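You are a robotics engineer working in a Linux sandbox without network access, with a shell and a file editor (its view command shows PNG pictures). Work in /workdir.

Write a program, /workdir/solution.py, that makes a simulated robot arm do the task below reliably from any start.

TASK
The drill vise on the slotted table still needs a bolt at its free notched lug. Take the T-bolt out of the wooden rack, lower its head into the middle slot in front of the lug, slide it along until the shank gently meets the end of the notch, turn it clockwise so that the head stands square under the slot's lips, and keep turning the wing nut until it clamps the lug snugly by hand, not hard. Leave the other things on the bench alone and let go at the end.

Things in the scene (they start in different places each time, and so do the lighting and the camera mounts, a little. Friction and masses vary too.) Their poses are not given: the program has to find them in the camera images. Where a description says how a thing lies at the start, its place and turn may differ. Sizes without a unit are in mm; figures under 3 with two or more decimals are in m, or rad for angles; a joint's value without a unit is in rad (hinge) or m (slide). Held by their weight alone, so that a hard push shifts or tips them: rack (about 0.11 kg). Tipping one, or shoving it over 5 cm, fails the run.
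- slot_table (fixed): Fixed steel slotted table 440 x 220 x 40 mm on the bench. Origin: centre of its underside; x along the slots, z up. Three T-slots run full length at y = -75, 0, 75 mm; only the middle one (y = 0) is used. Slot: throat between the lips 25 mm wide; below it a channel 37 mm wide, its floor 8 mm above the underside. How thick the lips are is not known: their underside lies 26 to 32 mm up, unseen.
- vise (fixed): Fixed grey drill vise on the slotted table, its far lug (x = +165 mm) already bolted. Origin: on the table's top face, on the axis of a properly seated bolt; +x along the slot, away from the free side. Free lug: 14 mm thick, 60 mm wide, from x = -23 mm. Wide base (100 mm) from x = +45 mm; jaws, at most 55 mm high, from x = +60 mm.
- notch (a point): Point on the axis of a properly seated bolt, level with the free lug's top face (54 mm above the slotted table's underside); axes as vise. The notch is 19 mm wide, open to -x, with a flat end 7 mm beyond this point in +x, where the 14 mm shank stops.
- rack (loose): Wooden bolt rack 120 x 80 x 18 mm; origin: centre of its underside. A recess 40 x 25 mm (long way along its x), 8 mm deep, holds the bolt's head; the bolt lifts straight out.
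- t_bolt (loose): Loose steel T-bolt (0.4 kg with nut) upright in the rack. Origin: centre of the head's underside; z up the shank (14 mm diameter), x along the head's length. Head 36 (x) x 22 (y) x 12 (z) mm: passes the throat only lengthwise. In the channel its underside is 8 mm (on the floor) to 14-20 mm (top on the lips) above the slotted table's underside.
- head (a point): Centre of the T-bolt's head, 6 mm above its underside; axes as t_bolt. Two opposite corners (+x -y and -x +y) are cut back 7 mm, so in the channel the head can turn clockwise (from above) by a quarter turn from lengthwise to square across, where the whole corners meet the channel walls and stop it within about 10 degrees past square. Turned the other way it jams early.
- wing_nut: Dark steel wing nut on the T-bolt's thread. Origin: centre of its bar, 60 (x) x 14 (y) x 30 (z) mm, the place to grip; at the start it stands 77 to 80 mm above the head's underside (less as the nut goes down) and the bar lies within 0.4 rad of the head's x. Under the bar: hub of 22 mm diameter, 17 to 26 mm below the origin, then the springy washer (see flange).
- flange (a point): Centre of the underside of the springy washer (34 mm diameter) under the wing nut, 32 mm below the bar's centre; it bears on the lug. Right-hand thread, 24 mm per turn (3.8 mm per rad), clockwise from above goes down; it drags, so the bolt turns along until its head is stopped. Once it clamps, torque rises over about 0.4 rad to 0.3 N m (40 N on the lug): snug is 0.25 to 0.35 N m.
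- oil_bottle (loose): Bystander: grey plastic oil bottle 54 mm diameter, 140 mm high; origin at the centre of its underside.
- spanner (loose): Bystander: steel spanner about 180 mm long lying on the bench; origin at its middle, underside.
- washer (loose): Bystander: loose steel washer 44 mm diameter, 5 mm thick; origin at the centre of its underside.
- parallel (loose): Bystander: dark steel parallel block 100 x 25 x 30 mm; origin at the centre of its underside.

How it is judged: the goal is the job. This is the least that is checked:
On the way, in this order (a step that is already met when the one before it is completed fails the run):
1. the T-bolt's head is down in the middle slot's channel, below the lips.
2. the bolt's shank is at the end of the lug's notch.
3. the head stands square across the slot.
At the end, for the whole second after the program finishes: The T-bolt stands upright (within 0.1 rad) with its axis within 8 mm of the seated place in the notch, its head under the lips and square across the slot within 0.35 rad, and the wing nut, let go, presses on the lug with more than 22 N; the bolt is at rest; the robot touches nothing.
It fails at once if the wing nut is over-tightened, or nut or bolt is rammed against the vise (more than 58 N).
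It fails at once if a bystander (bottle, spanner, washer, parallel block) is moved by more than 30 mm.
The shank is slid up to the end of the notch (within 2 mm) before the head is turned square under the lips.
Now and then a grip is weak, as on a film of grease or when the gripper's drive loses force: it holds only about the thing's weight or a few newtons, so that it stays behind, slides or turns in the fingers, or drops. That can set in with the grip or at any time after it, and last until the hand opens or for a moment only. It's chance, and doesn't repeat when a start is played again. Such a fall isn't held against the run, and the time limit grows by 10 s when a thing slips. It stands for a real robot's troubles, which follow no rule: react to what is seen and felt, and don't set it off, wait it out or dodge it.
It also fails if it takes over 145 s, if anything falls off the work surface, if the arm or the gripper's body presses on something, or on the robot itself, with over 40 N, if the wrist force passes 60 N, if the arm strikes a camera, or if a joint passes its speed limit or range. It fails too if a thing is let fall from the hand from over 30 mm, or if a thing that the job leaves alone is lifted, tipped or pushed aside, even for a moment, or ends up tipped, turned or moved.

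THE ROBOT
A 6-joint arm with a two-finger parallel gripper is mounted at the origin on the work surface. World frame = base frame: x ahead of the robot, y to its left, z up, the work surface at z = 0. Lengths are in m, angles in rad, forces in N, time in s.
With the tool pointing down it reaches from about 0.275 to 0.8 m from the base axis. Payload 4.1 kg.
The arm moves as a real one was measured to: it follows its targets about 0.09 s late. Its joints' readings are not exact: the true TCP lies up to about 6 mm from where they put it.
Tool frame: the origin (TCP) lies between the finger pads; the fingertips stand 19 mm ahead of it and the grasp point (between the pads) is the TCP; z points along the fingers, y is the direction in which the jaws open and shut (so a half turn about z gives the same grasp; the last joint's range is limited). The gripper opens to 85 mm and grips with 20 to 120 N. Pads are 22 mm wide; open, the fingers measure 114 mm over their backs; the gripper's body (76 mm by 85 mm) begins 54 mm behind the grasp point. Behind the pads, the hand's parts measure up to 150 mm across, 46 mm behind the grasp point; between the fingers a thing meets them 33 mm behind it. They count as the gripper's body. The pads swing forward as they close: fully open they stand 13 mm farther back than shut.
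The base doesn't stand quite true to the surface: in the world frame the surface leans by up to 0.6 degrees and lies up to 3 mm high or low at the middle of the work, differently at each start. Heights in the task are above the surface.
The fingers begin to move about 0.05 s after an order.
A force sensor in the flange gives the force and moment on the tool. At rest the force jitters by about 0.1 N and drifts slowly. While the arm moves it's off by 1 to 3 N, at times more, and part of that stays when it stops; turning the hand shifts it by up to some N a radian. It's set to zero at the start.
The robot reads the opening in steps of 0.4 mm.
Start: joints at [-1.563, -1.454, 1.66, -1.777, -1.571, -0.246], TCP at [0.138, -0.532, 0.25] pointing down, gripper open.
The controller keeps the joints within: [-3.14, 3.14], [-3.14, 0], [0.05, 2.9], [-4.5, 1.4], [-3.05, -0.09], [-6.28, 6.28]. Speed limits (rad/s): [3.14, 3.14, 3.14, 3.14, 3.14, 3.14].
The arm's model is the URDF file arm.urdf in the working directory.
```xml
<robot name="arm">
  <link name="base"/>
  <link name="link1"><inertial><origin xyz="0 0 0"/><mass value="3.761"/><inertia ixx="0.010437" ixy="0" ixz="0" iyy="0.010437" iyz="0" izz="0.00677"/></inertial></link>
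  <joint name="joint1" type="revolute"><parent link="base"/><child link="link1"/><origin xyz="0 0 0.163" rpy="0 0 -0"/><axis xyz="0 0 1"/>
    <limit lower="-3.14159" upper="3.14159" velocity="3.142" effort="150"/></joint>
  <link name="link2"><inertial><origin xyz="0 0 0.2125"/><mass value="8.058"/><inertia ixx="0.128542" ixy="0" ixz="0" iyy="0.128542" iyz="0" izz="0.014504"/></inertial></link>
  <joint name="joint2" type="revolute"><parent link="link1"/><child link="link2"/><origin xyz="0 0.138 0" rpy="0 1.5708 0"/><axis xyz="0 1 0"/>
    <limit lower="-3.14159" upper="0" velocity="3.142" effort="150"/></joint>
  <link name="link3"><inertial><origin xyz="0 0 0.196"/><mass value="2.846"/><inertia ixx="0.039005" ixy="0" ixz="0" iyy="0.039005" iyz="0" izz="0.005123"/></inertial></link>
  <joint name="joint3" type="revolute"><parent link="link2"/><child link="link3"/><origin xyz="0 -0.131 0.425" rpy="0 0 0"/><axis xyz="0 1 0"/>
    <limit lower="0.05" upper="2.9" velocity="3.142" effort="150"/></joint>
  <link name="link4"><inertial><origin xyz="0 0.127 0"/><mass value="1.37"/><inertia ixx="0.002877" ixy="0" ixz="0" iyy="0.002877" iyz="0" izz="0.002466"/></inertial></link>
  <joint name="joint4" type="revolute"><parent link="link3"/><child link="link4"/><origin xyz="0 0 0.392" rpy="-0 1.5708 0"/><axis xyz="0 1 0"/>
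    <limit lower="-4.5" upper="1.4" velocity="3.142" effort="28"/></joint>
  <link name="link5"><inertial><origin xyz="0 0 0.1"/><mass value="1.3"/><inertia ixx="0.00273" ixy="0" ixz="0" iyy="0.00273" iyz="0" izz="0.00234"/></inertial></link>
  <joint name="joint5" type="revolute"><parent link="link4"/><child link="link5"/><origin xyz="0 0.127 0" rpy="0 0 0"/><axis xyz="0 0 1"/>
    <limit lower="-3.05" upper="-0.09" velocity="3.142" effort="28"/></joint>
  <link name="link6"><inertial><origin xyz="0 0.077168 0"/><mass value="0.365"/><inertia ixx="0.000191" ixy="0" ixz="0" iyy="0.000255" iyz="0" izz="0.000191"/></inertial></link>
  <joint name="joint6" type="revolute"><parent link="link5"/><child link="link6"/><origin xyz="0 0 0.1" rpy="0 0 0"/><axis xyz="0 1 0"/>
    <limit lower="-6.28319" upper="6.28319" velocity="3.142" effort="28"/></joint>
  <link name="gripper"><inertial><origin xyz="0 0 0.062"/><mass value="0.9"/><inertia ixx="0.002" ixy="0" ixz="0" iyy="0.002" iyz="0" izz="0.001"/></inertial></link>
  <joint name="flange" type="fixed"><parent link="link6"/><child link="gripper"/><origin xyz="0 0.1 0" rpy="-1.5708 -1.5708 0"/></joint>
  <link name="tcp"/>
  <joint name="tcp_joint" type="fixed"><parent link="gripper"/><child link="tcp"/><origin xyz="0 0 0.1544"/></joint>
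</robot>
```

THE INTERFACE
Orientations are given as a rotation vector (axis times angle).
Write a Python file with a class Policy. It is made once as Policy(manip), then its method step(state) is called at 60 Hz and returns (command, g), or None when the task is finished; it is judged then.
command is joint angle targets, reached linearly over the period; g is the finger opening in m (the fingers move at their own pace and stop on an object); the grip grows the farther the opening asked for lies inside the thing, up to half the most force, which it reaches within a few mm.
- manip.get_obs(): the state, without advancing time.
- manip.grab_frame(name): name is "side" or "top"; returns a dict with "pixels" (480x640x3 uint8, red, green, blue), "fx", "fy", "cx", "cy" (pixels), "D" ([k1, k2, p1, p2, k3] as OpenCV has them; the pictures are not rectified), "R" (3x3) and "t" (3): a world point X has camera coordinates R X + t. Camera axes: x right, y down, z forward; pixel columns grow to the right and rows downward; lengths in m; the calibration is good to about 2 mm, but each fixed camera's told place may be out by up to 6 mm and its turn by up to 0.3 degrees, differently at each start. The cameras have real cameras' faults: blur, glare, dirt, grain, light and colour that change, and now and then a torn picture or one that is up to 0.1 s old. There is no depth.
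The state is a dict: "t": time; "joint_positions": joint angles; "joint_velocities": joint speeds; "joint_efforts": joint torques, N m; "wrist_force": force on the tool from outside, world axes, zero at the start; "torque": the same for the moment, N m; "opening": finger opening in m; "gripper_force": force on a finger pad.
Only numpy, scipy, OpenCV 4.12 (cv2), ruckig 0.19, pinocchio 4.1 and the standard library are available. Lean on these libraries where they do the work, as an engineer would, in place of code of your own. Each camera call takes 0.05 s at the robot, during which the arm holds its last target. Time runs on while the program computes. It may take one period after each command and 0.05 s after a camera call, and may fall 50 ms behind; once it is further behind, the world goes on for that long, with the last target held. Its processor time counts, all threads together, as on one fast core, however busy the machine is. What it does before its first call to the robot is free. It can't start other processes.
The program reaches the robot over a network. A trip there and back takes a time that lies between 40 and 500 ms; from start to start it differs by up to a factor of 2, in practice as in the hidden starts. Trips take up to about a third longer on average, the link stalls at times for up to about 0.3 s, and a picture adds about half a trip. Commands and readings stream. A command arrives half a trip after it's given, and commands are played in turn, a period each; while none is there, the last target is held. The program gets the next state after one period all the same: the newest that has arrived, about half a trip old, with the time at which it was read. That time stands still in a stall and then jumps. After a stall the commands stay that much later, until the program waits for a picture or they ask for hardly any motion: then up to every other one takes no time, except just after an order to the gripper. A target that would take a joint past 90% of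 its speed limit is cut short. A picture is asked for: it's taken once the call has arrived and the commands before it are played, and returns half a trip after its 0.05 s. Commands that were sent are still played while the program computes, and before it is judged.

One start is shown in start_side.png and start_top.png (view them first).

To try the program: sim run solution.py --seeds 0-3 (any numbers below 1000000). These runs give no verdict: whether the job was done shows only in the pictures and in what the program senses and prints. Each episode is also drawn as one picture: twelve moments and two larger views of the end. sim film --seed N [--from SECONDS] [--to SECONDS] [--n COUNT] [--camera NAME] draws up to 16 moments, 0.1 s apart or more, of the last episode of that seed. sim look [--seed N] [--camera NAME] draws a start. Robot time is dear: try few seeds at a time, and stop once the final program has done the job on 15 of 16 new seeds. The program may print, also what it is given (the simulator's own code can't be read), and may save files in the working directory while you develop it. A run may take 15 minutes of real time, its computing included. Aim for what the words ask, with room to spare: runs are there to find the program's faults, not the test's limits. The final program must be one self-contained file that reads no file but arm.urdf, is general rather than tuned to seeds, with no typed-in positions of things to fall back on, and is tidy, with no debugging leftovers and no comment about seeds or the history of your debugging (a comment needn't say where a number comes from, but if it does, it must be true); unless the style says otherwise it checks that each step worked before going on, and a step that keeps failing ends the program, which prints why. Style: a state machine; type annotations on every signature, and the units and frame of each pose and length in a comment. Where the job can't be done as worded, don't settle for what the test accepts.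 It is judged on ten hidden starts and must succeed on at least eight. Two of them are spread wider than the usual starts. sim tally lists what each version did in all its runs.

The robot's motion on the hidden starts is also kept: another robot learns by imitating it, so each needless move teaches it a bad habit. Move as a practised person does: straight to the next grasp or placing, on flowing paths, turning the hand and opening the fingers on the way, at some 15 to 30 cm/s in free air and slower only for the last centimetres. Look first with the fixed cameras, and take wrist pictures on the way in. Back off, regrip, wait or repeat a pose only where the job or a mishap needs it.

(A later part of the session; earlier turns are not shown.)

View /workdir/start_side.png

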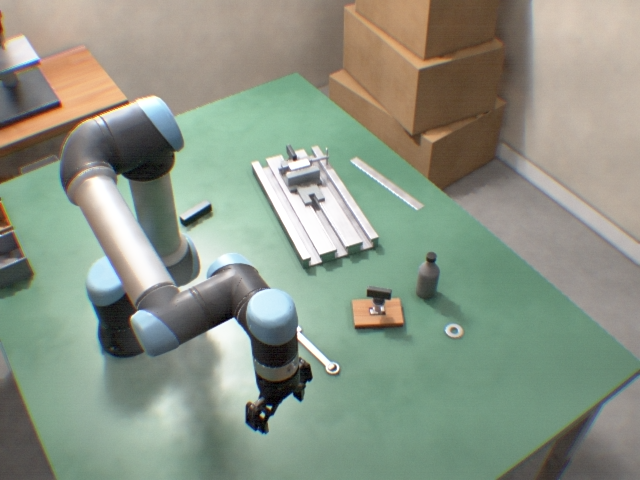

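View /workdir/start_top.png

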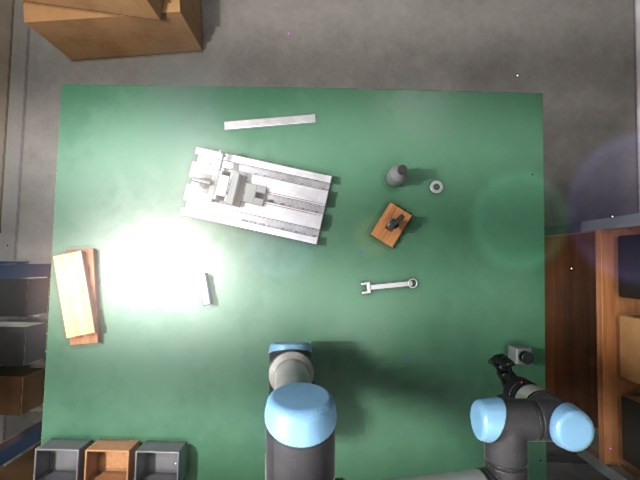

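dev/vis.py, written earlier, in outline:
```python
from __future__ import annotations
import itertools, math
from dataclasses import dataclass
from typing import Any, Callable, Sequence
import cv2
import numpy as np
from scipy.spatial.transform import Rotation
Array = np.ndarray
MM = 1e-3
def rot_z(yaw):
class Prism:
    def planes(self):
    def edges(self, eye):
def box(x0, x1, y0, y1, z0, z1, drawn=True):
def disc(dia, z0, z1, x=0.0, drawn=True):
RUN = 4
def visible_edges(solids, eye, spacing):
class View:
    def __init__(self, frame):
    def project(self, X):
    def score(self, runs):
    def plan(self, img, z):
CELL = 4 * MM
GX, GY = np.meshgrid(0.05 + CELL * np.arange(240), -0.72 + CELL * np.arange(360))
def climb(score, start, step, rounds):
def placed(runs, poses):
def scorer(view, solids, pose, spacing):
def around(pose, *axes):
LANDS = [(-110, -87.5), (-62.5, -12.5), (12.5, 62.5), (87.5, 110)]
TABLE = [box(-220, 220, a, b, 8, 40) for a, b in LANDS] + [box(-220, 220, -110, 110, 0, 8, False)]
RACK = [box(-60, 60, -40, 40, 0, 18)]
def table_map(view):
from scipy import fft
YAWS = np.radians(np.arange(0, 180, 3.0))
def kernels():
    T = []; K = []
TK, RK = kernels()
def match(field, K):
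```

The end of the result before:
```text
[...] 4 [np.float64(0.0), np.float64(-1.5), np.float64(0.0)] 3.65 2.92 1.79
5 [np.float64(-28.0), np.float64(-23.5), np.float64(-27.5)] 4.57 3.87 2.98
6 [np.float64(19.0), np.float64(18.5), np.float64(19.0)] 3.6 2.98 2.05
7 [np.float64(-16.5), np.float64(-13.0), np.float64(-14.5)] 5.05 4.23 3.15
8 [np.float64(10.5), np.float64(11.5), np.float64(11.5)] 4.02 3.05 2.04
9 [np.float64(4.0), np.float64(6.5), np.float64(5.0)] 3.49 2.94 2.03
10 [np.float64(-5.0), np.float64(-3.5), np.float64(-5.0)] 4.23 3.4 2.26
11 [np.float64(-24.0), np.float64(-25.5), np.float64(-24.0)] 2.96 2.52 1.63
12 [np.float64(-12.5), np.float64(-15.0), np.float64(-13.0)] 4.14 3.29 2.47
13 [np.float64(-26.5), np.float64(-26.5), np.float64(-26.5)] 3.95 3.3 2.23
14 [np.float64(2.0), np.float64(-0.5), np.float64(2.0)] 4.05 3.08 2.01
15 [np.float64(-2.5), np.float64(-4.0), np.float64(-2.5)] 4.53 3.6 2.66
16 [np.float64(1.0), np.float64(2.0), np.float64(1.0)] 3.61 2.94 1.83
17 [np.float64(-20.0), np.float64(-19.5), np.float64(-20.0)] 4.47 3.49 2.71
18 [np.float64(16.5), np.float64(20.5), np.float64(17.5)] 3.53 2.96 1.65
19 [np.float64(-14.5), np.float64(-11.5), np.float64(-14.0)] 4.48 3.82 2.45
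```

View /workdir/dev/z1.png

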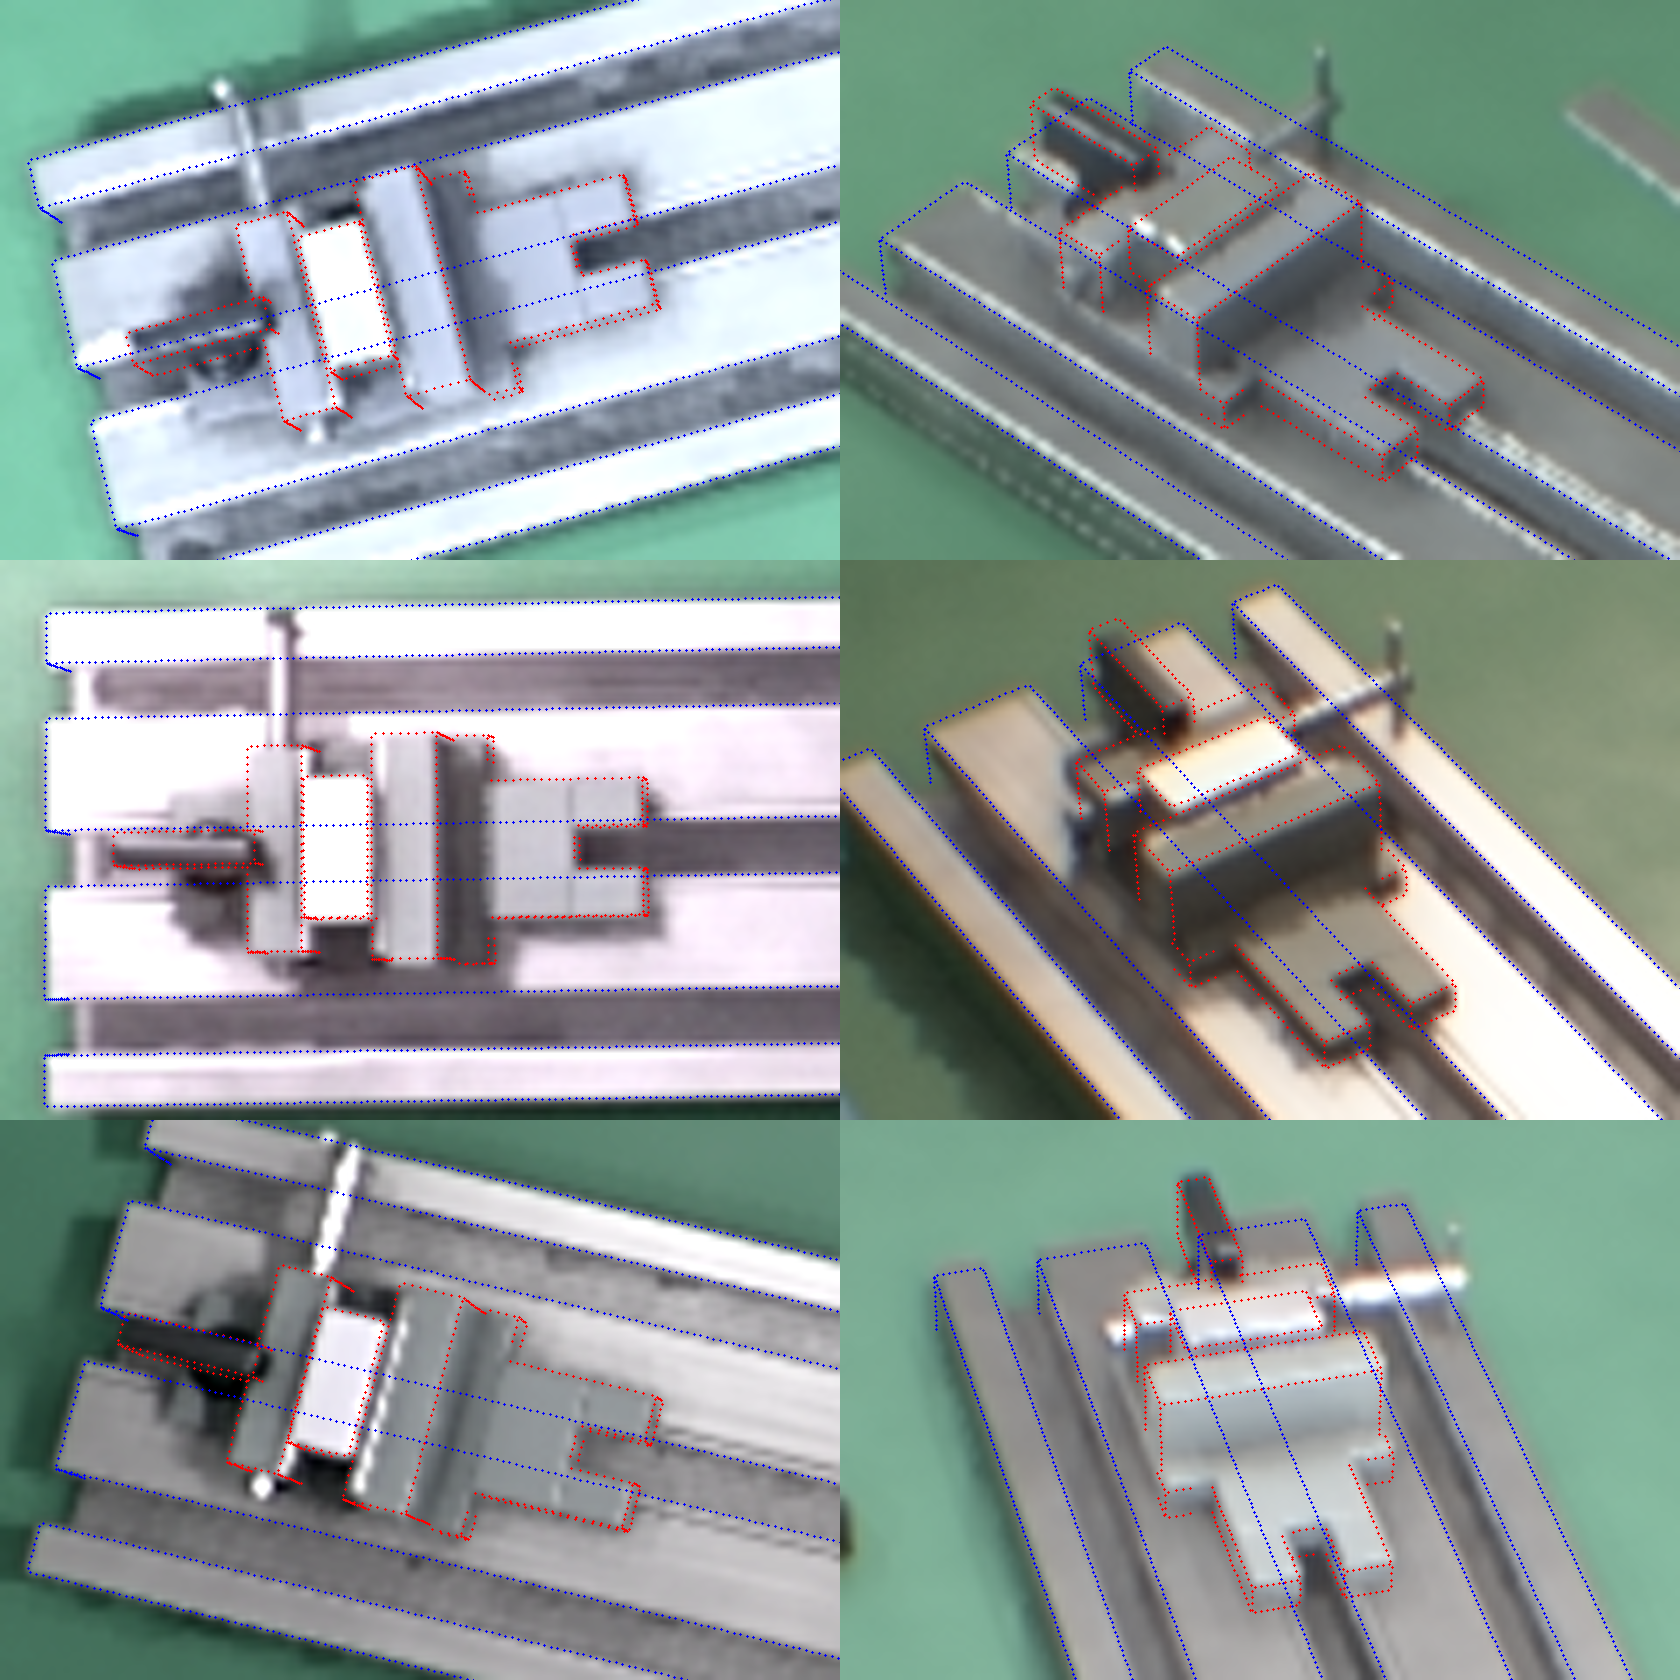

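```bash
cd /workdir; cat > dev/t4.py <<'E'
import sys,pickle,time; sys.path.insert(0,'/workdir/dev')
from vis import *
np.set_printoptions(precision=1,suppress=True,linewidth=200)
res=pickle.load(open('/workdir/dev/r1.pkl','rb'))
NUT=[box(-30,30,-7,7,-15,15),disc(22,-26,-17,drawn=False),disc(34,-32,-26)]
ims=[];k=np.array([1e3,1e3,1e3,57.3])
for s in range(20):
    d=pickle.load(open(f'/workdir/dev/cap/s{s}.pkl','rb'))
    vs=[View(d[c][0]) for c in('top','side')]
    red=vs[0].plan(vs[0].planes[...,1],18*MM)
    vol=match(red,RK); vol[:,GY>.5]=0
    r,_=peak(vol); out=[];row=[]
    for i,v in enumerate(vs):
        p=r.copy()
        if i: p=out[0][0].copy(); p[:2]+=(res[s][0][1][0]-res[s][0][0][0])[:2]
        f=scorer(v,RACK,p,3*MM)
        c=around(p,np.arange(-6,7,2)*MM,np.arange(-6,7,2)*MM,[0],np.radians([-3,0,3] if not i else [0]))
        q,sq=climb(f,c[np.argmax(f(c))],[1*MM,1*MM,0,.01],4)
        best=[]
        for dy in np.arange(-.45,.46,.1):
            p=q+[0,0,.0885,dy]; f=scorer(v,NUT,p,1.5*MM); c=around(p,[-.002,0,.002],[-.002,0,.002],[0],[-.033,0,.033]); sc=f(c); best.append((sc.max(),c[np.argmax(sc)]))
        p=max(best,key=lambda x:x[0])[1]; f=scorer(v,NUT,p,1.5*MM)
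        n,sn=climb(f,p,[.001,.001,0,.02],4)
        out.append((q,sq,n,sn))
        c=v.project(q[:3]+[0,0,.04]).astype(int)-[30,30]
        im=cv2.resize(v.rgb[c[1]:c[1]+60,c[0]:c[0]+60,::-1].astype(np.uint8),None,fx=4,fy=4,interpolation=cv2.INTER_CUBIC)
        for M,pp,col in((NUT,n,(0,0,255)),(RACK,q,(255,0,0))):
            for u in (v.project(placed(scorer(v,M,pp,3*MM).runs,pp[None])).reshape(-1,2)-c+.5)*4-.5: im[int(round(u[1]))%240,int(round(u[0]))%240]=col
        ims.append(im)
    a,b=out
    print(s,'rack',(b[0]-a[0])*k,'%.1f %.1f'%(a[1],b[1]),'nut-rack',(a[2]-a[0])*k,(b[2]-b[0])*k,'%.1f %.1f'%(a[3],b[3]),'dyaw %.1f'%((a[2]-b[2])[3]*57.3))
cv2.imwrite('dev/z1.png',np.vstack([np.hstack(ims[i:i+8]) for i in range(0,40,8)]))
E
OMP_NUM_THREADS=1 python dev/t4.py
```

View /workdir/dev/z1.png

```text
0 rack [-9.1 -2.9  0.  -1.2] 3.1 2.5 nut-rack [  1.3   0.8  88.5 -19.2] [  0.   -0.5  88.5 -14.7] 2.6 2.5 dyaw -3.3
1 rack [  2.1 -15.4   0.    1.6] 2.9 1.9 nut-rack [ 0.9 -1.  88.5 17.2] [ 1.1  0.9 88.5 14.9] 2.3 2.1 dyaw 0.7
2 rack [0.  5.1 0.  0.8] 2.3 2.7 nut-rack [  1.    3.5  88.5 -30. ] [ -0.9  -1.2  88.5 -22.1] 1.9 2.6 dyaw -8.7
3 rack [-1.4 -4.6  0.   0.4] 2.8 2.4 nut-rack [-2.8 -1.8 88.5 14.4] [-0.8  1.6 88.5 13.6] 2.2 2.4 dyaw 0.4
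4 rack [ 1.2  2.1  0.  -0.2] 2.8 1.5 nut-rack [  0.1   2.8  88.5 -25.5] [ -0.2  -1.5  88.5 -21.5] 2.3 1.4 dyaw -3.7
5 rack [ 1.2 -2.6  0.   3.1] 3.1 1.7 nut-rack [ 0.3  0.3 88.5  4.3] [-1.1  1.8 88.5  5.6] 2.6 2.2 dyaw -4.4
6 rack [ 7.3  7.8  0.  -0.6] 2.1 2.5 nut-rack [ 0.7  0.5 88.5 21.7] [ 2.5  0.9 88.5 26.1] 1.7 2.4 dyaw -3.8
7 rack [-2.5  4.8  0.  -1.5] 3.1 1.7 nut-rack [  1.5   1.   88.5 -28.5] [ -2.2  -0.4  88.5 -22.6] 2.5 2.2 dyaw -4.4
8 rack [-3.5 -6.5  0.  -0.4] 2.8 2.6 nut-rack [ 1.   0.9 88.5 11.6] [ 0.5  2.4 88.5 10.6] 2.7 2.5 dyaw 1.4
9 rack [-13.1   1.7   0.    0.7] 1.8 2.4 nut-rack [ 1.9  2.  88.5  6.9] [ 0.9  0.9 88.5  7. ] 1.7 2.5 dyaw -0.9
10 rack [-2.5  9.6  0.  -0.6] 2.6 1.9 nut-rack [ 0.8 -3.2 88.5 19. ] [ 2.   0.3 88.5 16.9] 2.0 1.8 dyaw 2.7
11 rack [ 5.9  2.   0.  -0.9] 2.6 2.6 nut-rack [  2.2   1.5  88.5 -12.7] [ 0.3  0.4 88.5 -7.6] 2.3 2.3 dyaw -4.2
12 rack [-8.3  1.6  0.  -0.5] 2.9 1.5 nut-rack [-2.5  2.1 88.5  2.1] [ 1.4  1.1 88.5  5.7] 2.5 2.2 dyaw -3.1
13 rack [-11.5  -4.    0.    0. ] 1.9 2.3 nut-rack [-1.3  2.7 88.5  2.3] [ 1.6 -3.9 88.5  9.2] 1.5 2.2 dyaw -6.9
14 rack [ 0.5 -3.7  0.  -0.6] 2.7 2.5 nut-rack [-0.4  0.1 88.5 12. ] [-1.9  0.9 88.5 14.2] 2.5 2.4 dyaw -1.5
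15 rack [-6.3 -7.3  0.   0.2] 2.8 2.7 nut-rack [-0.9 -1.1 88.5  6.6] [-0.4  0.6 88.5  5.3] 2.5 2.4 dyaw 1.1
16 rack [7.9 6.6 0.  0. ] 2.2 2.5 nut-rack [ 0.7 -0.1 88.5 -6.8] [-1.1  1.  88.5 -6.1] 1.8 2.5 dyaw -0.7
17 rack [ 3.1 -8.9  0.   0.4] 3.0 1.8 nut-rack [-0.9  0.8 88.5 -1.7] [-0.5 -0.6 88.5 -2.9] 2.5 1.7 dyaw 0.8
18 rack [0.2 5.5 0.  0.2] 2.6 2.2 nut-rack [-1.   2.3 88.5 -6.1] [ -0.7   0.4  88.5 -10.5] 2.3 2.5 dyaw 4.1
19 rack [-2.  -4.6  0.  -0.3] 3.0 2.8 nut-rack [-1.7  0.3 88.5  3.9] [-1.4  1.  88.5  4. ] 2.6 2.6 dyaw 0.1
```

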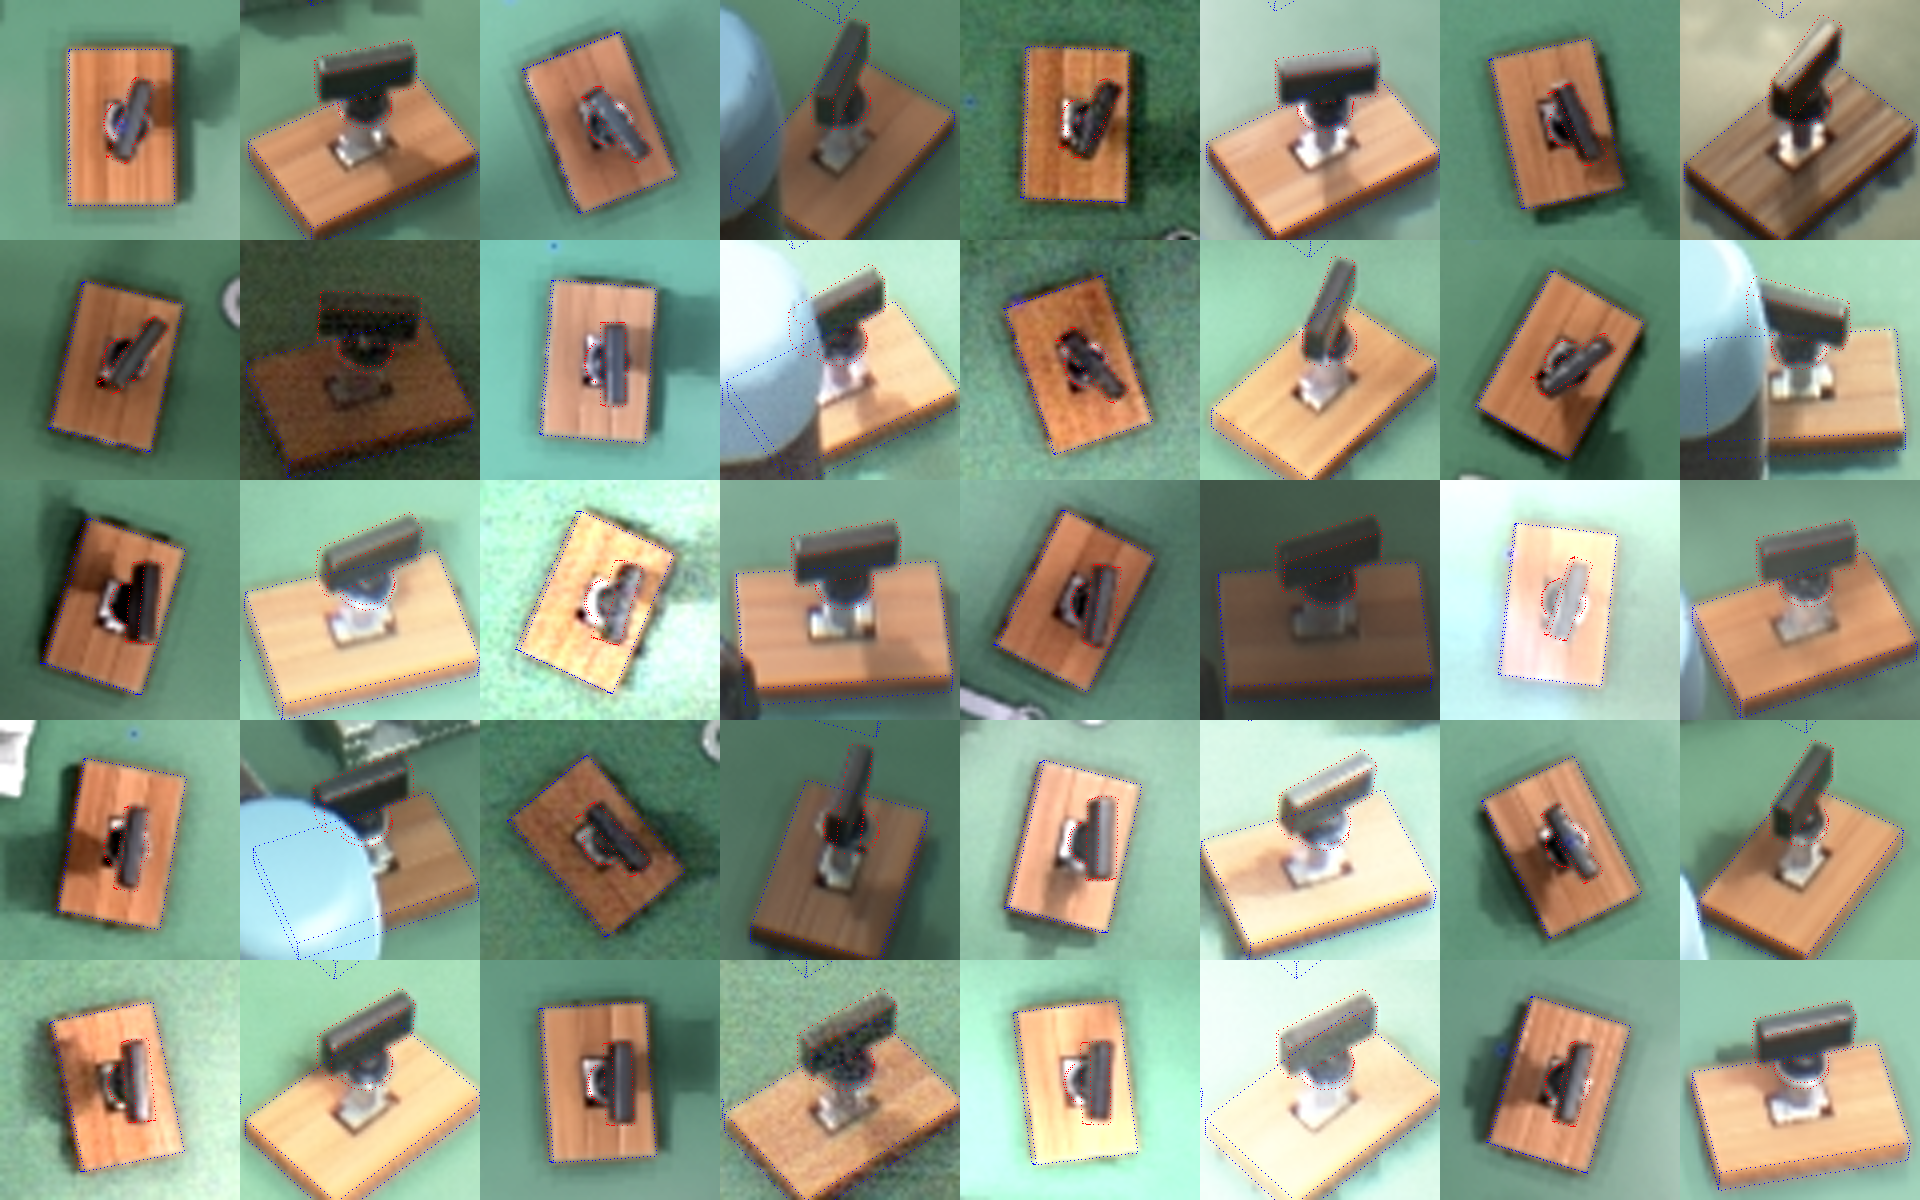

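```bash
cd /workdir; cat >> dev/vis.py <<'E'

SS = 5
def paint(view, parts, corner, size):
    """parts: [(prism, R, t)] bottom-up; returns label image"""
    labels = np.zeros((size[1] * SS, size[0] * SS), np.uint8)
    first = 1
    for prism, R, t in parts:
        k = len(prism.outline)
        pts = np.r_[np.c_[prism.outline, np.full(k, prism.bottom)], np.c_[prism.outline, np.full(k, prism.top)]]
        px = np.round(((view.project(pts @ R.T + t) - corner + 0.5) * SS - 0.5) * 16).astype(np.int32)
        n, d = prism.planes()
        seen = n @ ((view.eye - t) @ R) > d
        for i in np.flatnonzero(seen[:k]):
            j = (i + 1) % k
            cv2.fillConvexPoly(labels, px[[i, j, k + j, k + i]], int(first + 1 + i * 4 // k), cv2.LINE_8, 4)
        cv2.fillConvexPoly(labels, px[k:] if seen[k] else px[:k], first, cv2.LINE_8, 4)
        first += 5
    return labels

def soften(img, sig):
    return cv2.GaussianBlur(img, (0, 0), sig, borderType=cv2.BORDER_REPLICATE)

def match_parts(view, scene, start, steps, focus, sig=0.9, pre=0.6, cw=2.0, rob=1.5, iters=8, rad=7):
    p = np.array(start, float)
    parts = scene(p)
    c = view.project(parts[-1][2]); size = (48, 48); corner = np.round(c).astype(int) - 24
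    img = soften(view.planes[corner[1]:corner[1] + size[1], corner[0]:corner[0] + size[0]], pre) * [1, cw, cw]
    L = 1 + 5 * len(parts)
    cell = ((np.arange(size[1] * SS) // SS)[:, None] * size[0] + np.arange(size[0] * SS) // SS) * L
    def cover(p):
        lab = paint(view, scene(p), corner, size)
        A = np.bincount((cell + lab).ravel(), minlength=size[0] * size[1] * L).reshape(size[1], size[0], L).astype(np.float32) / SS ** 2
        return soften(A, sig)
    A = cover(p)
    m = cv2.dilate((A[..., -5 * focus:].sum(2) > 0.5).astype(np.uint8), cv2.getStructuringElement(cv2.MORPH_ELLIPSE, (rad, rad))) > 0
    y = img[m]; w = np.ones(len(y))
    for it in range(iters):
        A = cover(p)[m].astype(float)
        for _ in range(2):
            H = np.linalg.solve(A.T @ (A * w[:, None]) + 1e-3 * np.eye(L), (A * w[:, None]).T)
            C = H @ y; r = y - A @ C; e = (r * r).sum(1)
            w = 1 / (1 + e / (rob**2 * np.median(e)))
        J = []
        for d in np.diag(steps):
            D = (cover(p + d)[m] - cover(p - d)[m]) @ C / 2
            J.append(((D - A @ (H @ D)) * np.sqrt(w)[:, None]).ravel())
        J = np.array(J).T
        dp = np.linalg.lstsq(J, (r * np.sqrt(w)[:, None]).ravel(), rcond=None)[0]
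        p += np.clip(dp*1.3, -1.5, 1.5) * steps
        if np.abs(dp).max() < .03: break
    sd = np.sqrt(np.diag(np.linalg.inv(J.T @ J)) * np.median(e)) * steps
    full = cover(p) @ C
    return p, sd, np.median(e) / y.var(0).sum(), np.hstack([img[..., 0], full[..., 0] * m])
E
cat > dev/t5.py <<'E'
import sys,pickle,time; sys.path.insert(0,'/workdir/dev')
from vis import *
np.set_printoptions(precision=1,suppress=True,linewidth=200)
res=pickle.load(open('/workdir/dev/r1.pkl','rb'))
NUT=[box(-30,30,-7,7,-15,15),disc(22,-26,-17,drawn=False),disc(34,-32,-26)]
k=np.array([1e3,1e3,57.3])
import os
if not os.path.exists('dev/r5.pkl'):
  R={}
  for s in range(20):
    d=pickle.load(open(f'/workdir/dev/cap/s{s}.pkl','rb'))
    vs=[View(d[c][0]) for c in('top','side')]
    vol=match(vs[0].plan(vs[0].planes[...,1],18*MM),RK); vol[:,GY>.5]=0
    r,_=peak(vol); out=[]
    for i,v in enumerate(vs):
        p=r.copy()
        if i: p=out[0][0].copy(); p[:2]+=(res[s][0][1][0]-res[s][0][0][0])[:2]
        f=scorer(v,RACK,p,3*MM)
        c=around(p,np.arange(-6,7,2)*MM,np.arange(-6,7,2)*MM,[0],np.radians([-3,0,3] if not i else [0]))
        q,sq=climb(f,c[np.argmax(f(c))],[1*MM,1*MM,0,.01],4)
        best=[]
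        for dy in np.arange(-.45,.46,.1):
            p=q+[0,0,.0885,dy]; f=scorer(v,NUT,p,1.5*MM); c=around(p,[0],[0],[0],[-.033,0,.033]); sc=f(c); best.append((sc.max(),c[np.argmax(sc)]))
        out.append((q,max(best,key=lambda x:x[0])[1]))
    R[s]=out
  pickle.dump(R,open('dev/r5.pkl','wb'))
R=pickle.load(open('dev/r5.pkl','rb'))
HEAD=Prism(np.array([[-18,-11],[11,-11],[18,-4],[18,11],[-11,11],[-18,4]])*MM,18*MM,22*MM)
def run(pr,shr=0,**kw):
  E=[];ims=[];P=[]
  for s in range(20):
    d=pickle.load(open(f'/workdir/dev/cap/s{s}.pkl','rb')); o=[]
    for c,(q,n) in zip(('top','side'),R[s]):
      for fr in range(2 if pr else 1):
        v=View(d[c][fr]); Rr=rot_z(q[3])
        def scene(p):
            t=np.array([p[0],p[1],0]); tn=t+[0,0,.0885]; Rn=rot_z(p[2])
            return [(RACK[0],Rr,q[:3]),(box(-20,20,-12.5,12.5,17.9,18),Rr,q[:3]),(HEAD,Rr,t),(disc(14,22,56),Rr,t),(disc(34,-32,-26),Rr,tn),(disc(22,-26,-15),Rr,tn),(box(-30+shr,30-shr,-7+shr,7-shr,-15+shr,15-shr),Rn,tn)]
        p,sd,fit,im=match_parts(v,scene,n[[0,1,3]],np.array([.001,.001,.04]),1,**kw)
        o.append((p,sd,fit))
        if fr==0: ims.append(cv2.resize(im,None,fx=4,fy=4,interpolation=cv2.INTER_NEAREST))
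    a,b=o[0],o[len(o)//2]
    if pr: print(s,np.array([x[0][2]-R[s][0][0][3] for x in o])*57.3,(a[0]-R[s][0][0][[0,1,3]])[:2]*1e3,(b[0]-R[s][1][0][[0,1,3]])[:2]*1e3,a[1]*k,b[1]*k,'%.3f %.3f'%(a[2],b[2]))
    if s not in(5,7,12):E.append((a[0][2]-b[0][2])*57.3)
  print(shr,kw,'rms %.2f max %.2f mean %.2f'%(np.sqrt(np.mean(np.square(E))),np.abs(E).max(),np.mean(E)))
  if pr: cv2.imwrite('dev/z1.png',np.vstack([np.hstack(ims[i:i+4]) for i in range(0,24,4)]))
t=time.time();run(1);print((time.time()-t)/80)
for kw in (dict(shr=.5),dict(cw=1),dict(cw=4),dict(rob=3),dict(sig=.7,pre=.4),dict(sig=1.1,pre=.9),dict(sig=.7),dict(rad=5)): run(0,**kw)
E
OMP_NUM_THREADS=1 python dev/t5.py
```

View /workdir/dev/z1.png

```text
0 [-19.1 -19.2 -15.3 -15.3] [ 0.9 -1.9] [-1.7 -1.1] [0.2 0.2 0.5] [0.1 0.1 0.3] 0.043 0.010
1 [18.9 19.1 19.  19.2] [1.9 0.9] [-1.  -1.5] [0.2 0.2 0.5] [0.1 0.2 0.3] 0.050 0.030
2 [-22.6 -23.2 -21.5 -21.5] [-2.   0.4] [-0.4 -0.1] [0.2 0.2 0.4] [0.1 0.1 0.3] 0.046 0.030
3 [14.2 14.1 13.  12.6] [-1.8 -1. ] [-0.2  2.6] [0.2 0.2 0.4] [0.2 0.2 0.4] 0.036 0.049
4 [-20.6 -20.8 -20.4 -22.3] [-1.5  2.4] [-1.2 -0.6] [0.2 0.2 0.5] [0.2 0.2 0.5] 0.049 0.059
5 [ 4.9  4.5 14.5 15.4] [ 1.5 -1.5] [-2.7  0.2] [0.2 0.2 0.4] [0.2 0.2 0.4] 0.035 0.061
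6 [21.  20.9 22.4 22.5] [2.2 0.7] [1.  0.2] [0.2 0.3 0.5] [0.1 0.2 0.3] 0.057 0.030
7 [-19.3 -20.3 -22.4 -22.6] [-2.  -0.4] [-2.4 -0.7] [0.2 0.2 0.5] [0.2 0.2 0.5] 0.037 0.038
8 [ 9.9  9.7 10.9 11. ] [-0.6  1.5] [1.4 0.5] [0.2 0.2 0.5] [0.1 0.1 0.3] 0.044 0.035
9 [4.4 4.  9.  9. ] [-0.1 -1.7] [-0.3  0.2] [0.3 0.3 0.9] [0.1 0.1 0.3] 0.143 0.017
10 [19.8 19.6 16.5 16.2] [ 1.3 -0.7] [ 0.5 -0.7] [0.2 0.1 0.4] [0.1 0.1 0.3] 0.048 0.017
11 [-11.6  -9.5  -6.4  -8.2] [-2.9  1.9] [-1.2 -0.3] [0.3 0.3 0.6] [0.1 0.1 0.3] 0.084 0.009
12 [ 1.   1.1 11.1 11. ] [-0.8  0.4] [-3.1  0.3] [0.2 0.2 0.4] [0.2 0.2 0.6] 0.040 0.042
13 [3.7 4.  2.2 2.3] [ 0.8 -0.5] [-0.2 -1. ] [0.2 0.2 0.5] [0.2 0.2 0.4] 0.051 0.048
14 [10.1 10.2 15.1 15. ] [-2.8  1.8] [-1.   1.4] [0.2 0.2 0.4] [0.2 0.2 0.5] 0.041 0.073
15 [3.1 3.1 8.  7.9] [ 0.3 -1.7] [-1.7 -1. ] [0.1 0.2 0.4] [0.2 0.2 0.3] 0.051 0.026
16 [-8.4 -7.7 -5.5 -5.2] [-0.6 -0.9] [-2.3 -0.1] [0.3 0.2 0.5] [0.1 0.1 0.3] 0.071 0.032
17 [-5.  -4.8 -0.5 -4.2] [ 0.9 -1.6] [-0.9 -1. ] [0.2 0.2 0.5] [0.2 0.2 0.4] 0.058 0.043
18 [-9.2 -9.4 -5.7 -6.4] [1.9 0.3] [-1.4 -0.8] [0.3 0.2 0.7] [0.2 0.2 0.4] 0.100 0.050
19 [2.3 2.3 4.9 4.9] [-1.6 -0.1] [-2.9  0.3] [0.2 0.1 0.4] [0.1 0.1 0.4] 0.035 0.028
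0 {} rms 3.24 max 5.23 mean -2.04
0.08557990789413453
0.5 {} rms 2.55 max 4.44 mean -1.07
0 {'cw': 1} rms 3.18 max 5.71 mean -2.06
0 {'cw': 4} rms 3.02 max 5.42 mean -1.67
0 {'rob': 3} rms 3.24 max 5.20 mean -1.86
0 {'sig': 0.7, 'pre': 0.4} rms 3.42 max 6.07 mean -2.24
0 {'sig': 1.1, 'pre': 0.9} rms 3.26 max 5.78 mean -1.80
0 {'sig': 0.7} rms 3.18 max 5.39 mean -1.91
0 {'rad': 5} rms 3.28 max 5.33 mean -1.78
[ WARN:0@10.044] global loadsave.cpp:1063 imwrite_ Unsupported depth image for selected encoder is fallbacked to CV_8U.
```

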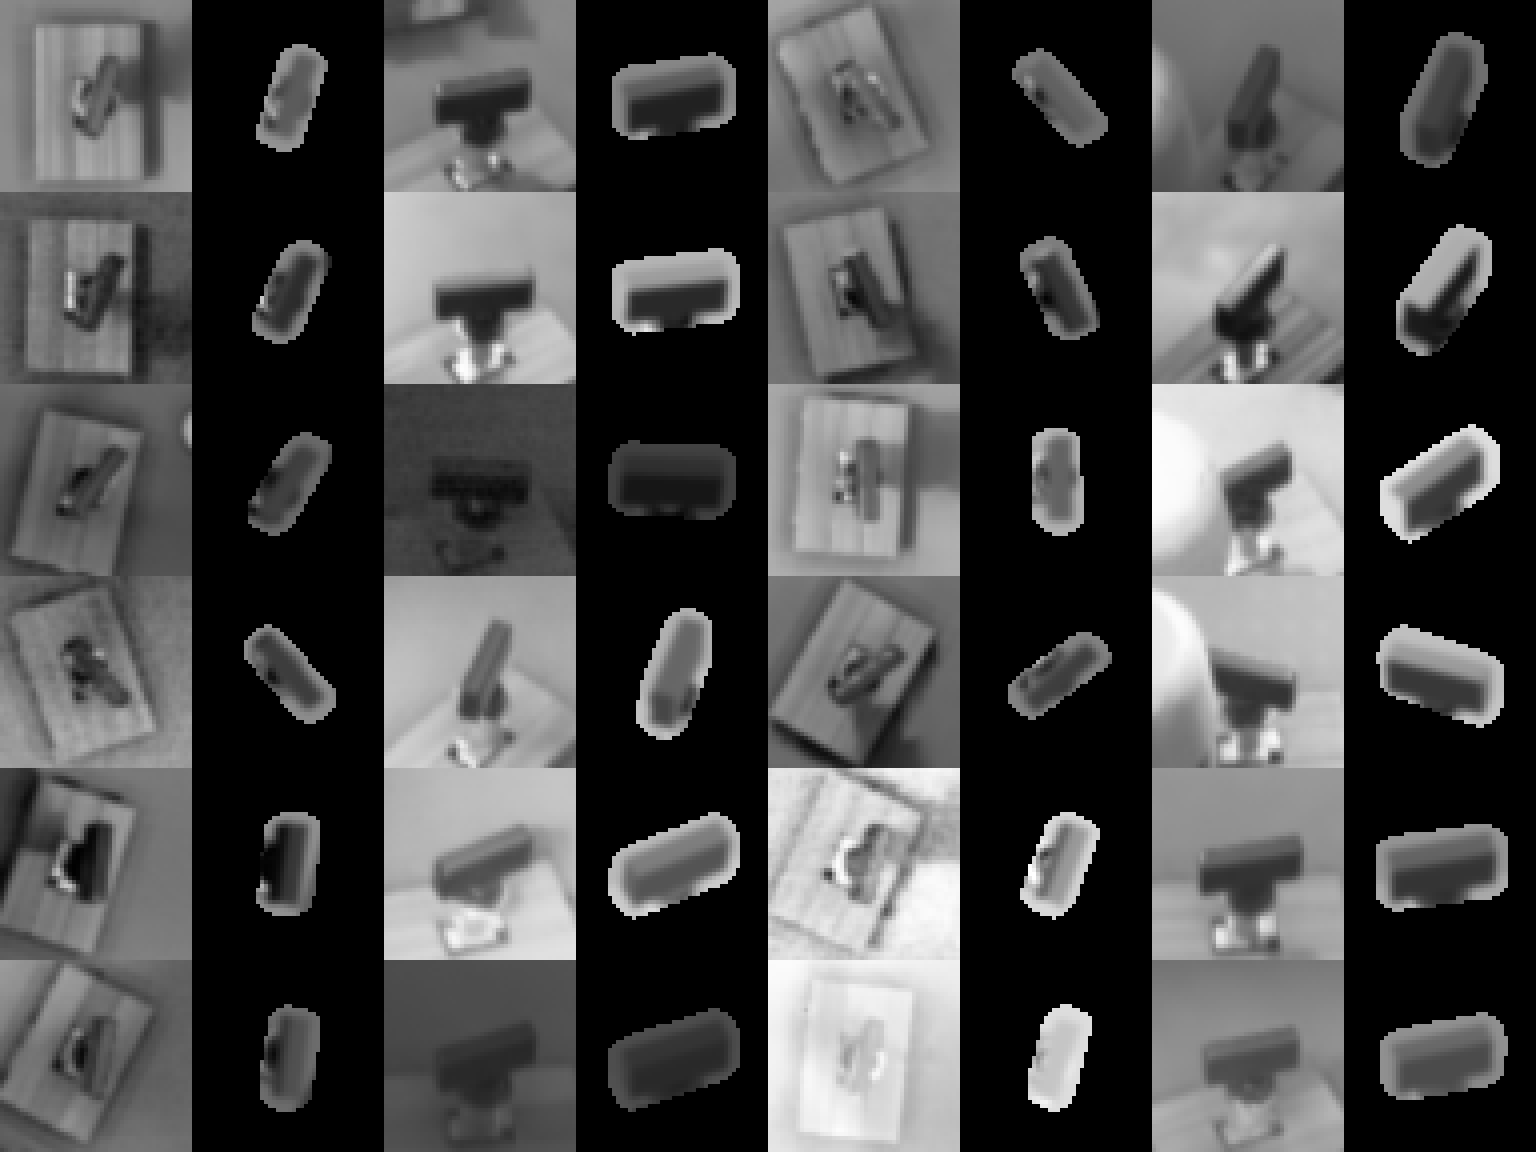

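```bash
cd /workdir; python - <<'E'
s=open('dev/t5.py').read()
s=s[:s.index('t=time.time();run(1)')]
s=s.replace("def run(pr,shr=0,**kw):","def run(pr,shr=(0,0,0),ch=0,foc=1,**kw):\n  a,b,c=30-shr[0],7-shr[1],15-shr[2]\n  BAR=Prism(np.array([[a,b-ch],[a-ch,b],[ch-a,b],[-a,b-ch],[-a,ch-b],[ch-a,-b],[a-ch,-b],[a,ch-b]])[[0,1,2,3,4,5,6,7]]*MM,-c*MM,c*MM) if ch else box(-a,a,-b,b,-c,c)")
s=s.replace("(box(-30+shr,30-shr,-7+shr,7-shr,-15+shr,15-shr),Rn,tn)","(BAR,Rn,tn)").replace(",1,**kw)",",foc,**kw)").replace("print(shr,kw,","print(shr,ch,foc,kw,")
s+='''
for kw in (dict(shr=(1,1,1)),dict(shr=(1.5,1.5,1.5)),dict(shr=(2,1,1)),dict(shr=(1,0,0)),dict(shr=(0,1,0)),dict(shr=(0,0,1)),dict(shr=(1,1,2)),dict(shr=(1,1,1),cw=4),dict(shr=(1,1,1),cw=1),dict(shr=(1,1,1),rob=3),dict(shr=(1,1,1),foc=3),dict(shr=(1,1,1),sig=1.1)): run(0,**kw)
run(1,shr=(1,1,1))
'''
open('dev/t6.py','w').write(s)
E
OMP_NUM_THREADS=1 python dev/t6.py
```

```text
(1, 1, 1) 0 1 {} rms 2.00 max 3.45 mean -0.45
(1.5, 1.5, 1.5) 0 1 {} rms 1.67 max 2.64 mean -0.10
(2, 1, 1) 0 1 {} rms 1.93 max 3.18 mean -0.21
(1, 0, 0) 0 1 {} rms 3.17 max 5.33 mean -1.82
(0, 1, 0) 0 1 {} rms 2.21 max 3.72 mean -0.72
(0, 0, 1) 0 1 {} rms 2.88 max 4.66 mean -1.55
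(1, 1, 2) 0 1 {} rms 1.90 max 3.25 mean -0.35
(1, 1, 1) 0 1 {'cw': 4} rms 1.87 max 2.93 mean -0.24
(1, 1, 1) 0 1 {'cw': 1} rms 2.02 max 4.74 mean -0.53
(1, 1, 1) 0 1 {'rob': 3} rms 2.13 max 3.50 mean -0.34
(1, 1, 1) 0 3 {} rms 2.08 max 2.92 mean -0.16
(1, 1, 1) 0 1 {'sig': 1.1} rms 2.00 max 3.03 mean -0.38
0 [-17.8 -17.9 -15.9 -15.9] [ 1.5 -2. ] [-0.3 -0.5] [0.2 0.2 0.4] [0.1 0.1 0.3] 0.032 0.009
1 [17.8 17.9 16.6 16.7] [ 1.2 -0.9] [-0.1 -0.3] [0.2 0.2 0.5] [0.1 0.1 0.3] 0.043 0.024
2 [-21.3 -21.3 -21.3 -21.3] [-0.9 -1.1] [-0.1 -1.3] [0.2 0.2 0.4] [0.1 0.1 0.3] 0.046 0.023
3 [12.1 11.8  9.4  9.4] [-1.7 -1.2] [-0.8  2.2] [0.2 0.2 0.4] [0.2 0.2 0.4] 0.031 0.043
4 [-21.7 -21.3 -22.1 -22.4] [-0.6  1.8] [-0.4 -0.7] [0.2 0.2 0.5] [0.2 0.2 0.5] 0.031 0.066
5 [ 4.1  3.9  9.3 10.9] [ 0.6 -1.6] [-1.6  0.9] [0.1 0.1 0.4] [0.2 0.2 0.4] 0.027 0.040
6 [21.5 21.2 20.4 20.4] [ 1.4 -0.2] [1.7 1.6] [0.2 0.2 0.5] [0.1 0.2 0.3] 0.046 0.022
7 [-21.7 -21.9 -23.4 -23.6] [-1.5 -0.5] [-2.5 -1.7] [0.2 0.2 0.4] [0.2 0.2 0.4] 0.032 0.021
8 [12.  12.1 10.  10.1] [-0.1  1.4] [1.9 1.2] [0.2 0.1 0.4] [0.1 0.1 0.3] 0.031 0.033
9 [5.8 5.7 8.6 8.7] [ 0.1 -1.6] [0.4 0.7] [0.3 0.3 0.7] [0.1 0.1 0.2] 0.104 0.017
10 [19.1 19.1 16.3 16.2] [ 0.9 -1.2] [ 1.5 -0.1] [0.2 0.1 0.4] [0.1 0.1 0.2] 0.036 0.017
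11 [-9.9 -9.3 -7.3 -8.5] [-2.4  1.3] [0.2 0.5] [0.3 0.2 0.6] [0.1 0.1 0.2] 0.075 0.008
12 [1.2 1.1 9.9 9.8] [-0.8  0.2] [-2.8 -0.6] [0.1 0.1 0.3] [0.2 0.2 0.6] 0.023 0.052
13 [1.7 2.  0.5 0.4] [ 0.2 -1.2] [ 0.4 -0. ] [0.2 0.2 0.5] [0.2 0.2 0.3] 0.044 0.038
14 [11.8 11.9 13.  13.2] [-1.3  1.5] [-1.4  1.2] [0.2 0.1 0.3] [0.2 0.2 0.5] 0.028 0.060
15 [3.8 3.7 6.  5.7] [ 0.2 -1.3] [-0.7  0.2] [0.1 0.1 0.4] [0.1 0.1 0.2] 0.036 0.015
16 [-8.6 -8.  -6.8 -6.2] [0.  0.3] [-1.4  0.6] [0.3 0.2 0.5] [0.1 0.1 0.3] 0.061 0.031
17 [-6.3 -5.2 -2.9 -4.1] [ 0.2 -2.8] [-0.3 -0.9] [0.1 0.2 0.5] [0.1 0.1 0.3] 0.045 0.033
18 [-10.  -10.2  -8.8  -9.4] [ 0.1 -0.4] [-0.3 -0.6] [0.2 0.2 0.6] [0.2 0.1 0.3] 0.086 0.038
19 [3.  2.9 4.9 4.9] [-1.2 -0.4] [-1.8  0.8] [0.2 0.1 0.3] [0.1 0.1 0.3] 0.022 0.028
(1, 1, 1) 0 1 {} rms 2.00 max 3.45 mean -0.45
[ WARN:0@43.946] global loadsave.cpp:1063 imwrite_ Unsupported depth image for selected encoder is fallbacked to CV_8U.
```

```bash
cd /workdir; python - <<'E'
v=open('dev/vis.py').read()
v=v.replace("int(first + 1 + i * 4 // k)","int(first + 1 + (i if k<=8 else i//3))").replace("first += 5","first += 9").replace("L = 1 + 5 * len","L = 1 + 9 * len").replace("-5 * focus","-9 * focus")
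open('dev/vis.py','w').write(v)
s=open('dev/t6.py').read()
s=s[:s.index('for kw in (dict(shr=(1,1,1))')]
s=s.replace("  E=[];ims","  RB=np.eye(3)\n  if ch:\n    BAR=Prism(np.array([[b,c-ch],[b-ch,c],[ch-b,c],[-b,c-ch],[-b,ch-c],[ch-b,-c],[b-ch,-c],[b,ch-c]])*MM,-a*MM,a*MM); RB=np.array([[0,0,1],[1,0,0],[0,1,0]])\n  E=[];ims").replace("(BAR,Rn,tn)","(BAR,Rn@RB,tn)").replace("[0,0,.0885]","[0,0,.0885+.0038*(p[2]-q[3])]")
s+='''
for kw in (dict(shr=(1.5,1.5,1.5)),dict(shr=(2,2,2)),dict(shr=(2,2,1.5),cw=3),dict(shr=(1,.5,.5),ch=2),dict(shr=(1,.5,.5),ch=3),dict(shr=(1.5,1,1),ch=2),dict(shr=(1.5,1,1),ch=3),dict(shr=(1.5,1,1),ch=2,cw=4),dict(shr=(1.5,1.5,1),ch=2,cw=3,foc=3),dict(shr=(1.5,1.5,1),ch=2,cw=3)): run(0,**kw)
run(1,shr=(1.5,1,1),ch=2,cw=3)
'''
open('dev/t7.py','w').write(s)
E
OMP_NUM_THREADS=1 python dev/t7.py
```

```text
(1.5, 1.5, 1.5) 0 1 {} rms 1.69 max 2.82 mean -0.00
(2, 2, 2) 0 1 {} rms 1.77 max 3.60 mean 0.50
(2, 2, 1.5) 0 1 {'cw': 3} rms 1.76 max 3.78 mean 0.58
(1, 0.5, 0.5) 2 1 {} rms 1.59 max 2.32 mean -0.35
(1, 0.5, 0.5) 3 1 {} rms 1.58 max 2.47 mean -0.29
(1.5, 1, 1) 2 1 {} rms 1.58 max 2.42 mean -0.04
(1.5, 1, 1) 3 1 {} rms 1.60 max 2.33 mean 0.04
(1.5, 1, 1) 2 1 {'cw': 4} rms 1.45 max 2.85 mean 0.05
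(1.5, 1.5, 1) 2 3 {'cw': 3} rms 1.57 max 2.75 mean 0.43
(1.5, 1.5, 1) 2 1 {'cw': 3} rms 1.50 max 2.85 mean 0.22
0 [-17.8 -17.7 -16.3 -16.2] [ 1.5 -2.1] [0.6 0.4] [0.2 0.1 0.3] [0.1 0.1 0.2] 0.019 0.007
1 [17.6 17.8 15.9 16.1] [ 1.3 -0.7] [-0.6 -0.1] [0.2 0.2 0.4] [0.1 0.2 0.2] 0.027 0.018
2 [-21.1 -21.3 -21.3 -21.2] [-0.7 -2. ] [-0.1 -1.5] [0.2 0.2 0.4] [0.1 0.1 0.2] 0.033 0.016
3 [12.  11.5  9.9  9.8] [-1.4 -1.6] [-2.1 -1.1] [0.2 0.2 0.3] [0.2 0.2 0.3] 0.020 0.036
4 [-21.4 -21.7 -22.1 -22. ] [-0.5  1.2] [ 0.2 -0.3] [0.1 0.2 0.5] [0.2 0.2 0.4] 0.019 0.064
5 [3.7 4.3 6.5 6.7] [ 0.4 -2.1] [-1.7  1.4] [0.1 0.1 0.2] [0.2 0.2 0.4] 0.015 0.030
6 [21.1 20.9 19.8 19.7] [1.8 0.1] [0.8 2.1] [0.2 0.2 0.4] [0.1 0.2 0.3] 0.030 0.019
7 [-22.2 -22.  -24.1 -24.1] [-1.1 -0.8] [-2.  -1.3] [0.2 0.2 0.3] [0.2 0.2 0.3] 0.015 0.016
8 [12.9 13.  10.  10.1] [-0.   0.6] [1.2 0.3] [0.2 0.2 0.3] [0.1 0.1 0.2] 0.022 0.023
9 [6.7 6.2 8.3 8.3] [-0.6 -3.3] [-0.  -0.2] [0.3 0.4 0.6] [0.1 0.1 0.2] 0.070 0.017
10 [17.9 17.7 15.9 15.9] [ 1.2 -2.2] [ 1.1 -0.8] [0.2 0.2 0.3] [0.1 0.1 0.2] 0.022 0.015
11 [-9.8 -8.6 -8.1 -8.6] [-2.4  1.1] [0.5 0.8] [0.3 0.2 0.5] [0.1 0.1 0.2] 0.053 0.007
12 [1.1 1.  5.  5. ] [-0.8 -0.1] [-2.3  0. ] [0.1 0.1 0.2] [0.2 0.2 0.5] 0.012 0.026
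13 [1.7 1.7 0.7 0.7] [ 0.  -1.1] [ 0.2 -0.4] [0.2 0.3 0.4] [0.2 0.2 0.3] 0.033 0.027
14 [12.1 12.2 12.3 12.4] [-0.8  0.7] [-2.8 -0.5] [0.2 0.1 0.2] [0.2 0.1 0.3] 0.014 0.060
15 [3.7 3.7 5.2 5. ] [ 0.2 -1.1] [-0.9  0.8] [0.1 0.2 0.3] [0.1 0.2 0.2] 0.020 0.012
16 [-8.1 -8.2 -7.  -7.2] [-0.3 -0. ] [-1.2  0.6] [0.2 0.3 0.4] [0.1 0.1 0.2] 0.031 0.022
17 [-5.1 -4.9 -3.4 -4.5] [-0.  -2.4] [-0.3 -1. ] [0.1 0.2 0.3] [0.1 0.2 0.3] 0.019 0.032
18 [-10.9 -10.5 -10.2 -10. ] [ 1.2 -2.7] [-0.4 -0.7] [0.3 0.2 0.3] [0.2 0.1 0.3] 0.027 0.037
19 [2.7 2.7 4.1 4.2] [-1.  -0.4] [-2.   0.1] [0.1 0.1 0.2] [0.1 0.1 0.2] 0.011 0.021
(1.5, 1, 1) 2 1 {'cw': 3} rms 1.51 max 2.89 mean 0.02
[ WARN:0@45.332] global loadsave.cpp:1063 imwrite_ Unsupported depth image for selected encoder is fallbacked to CV_8U.
```

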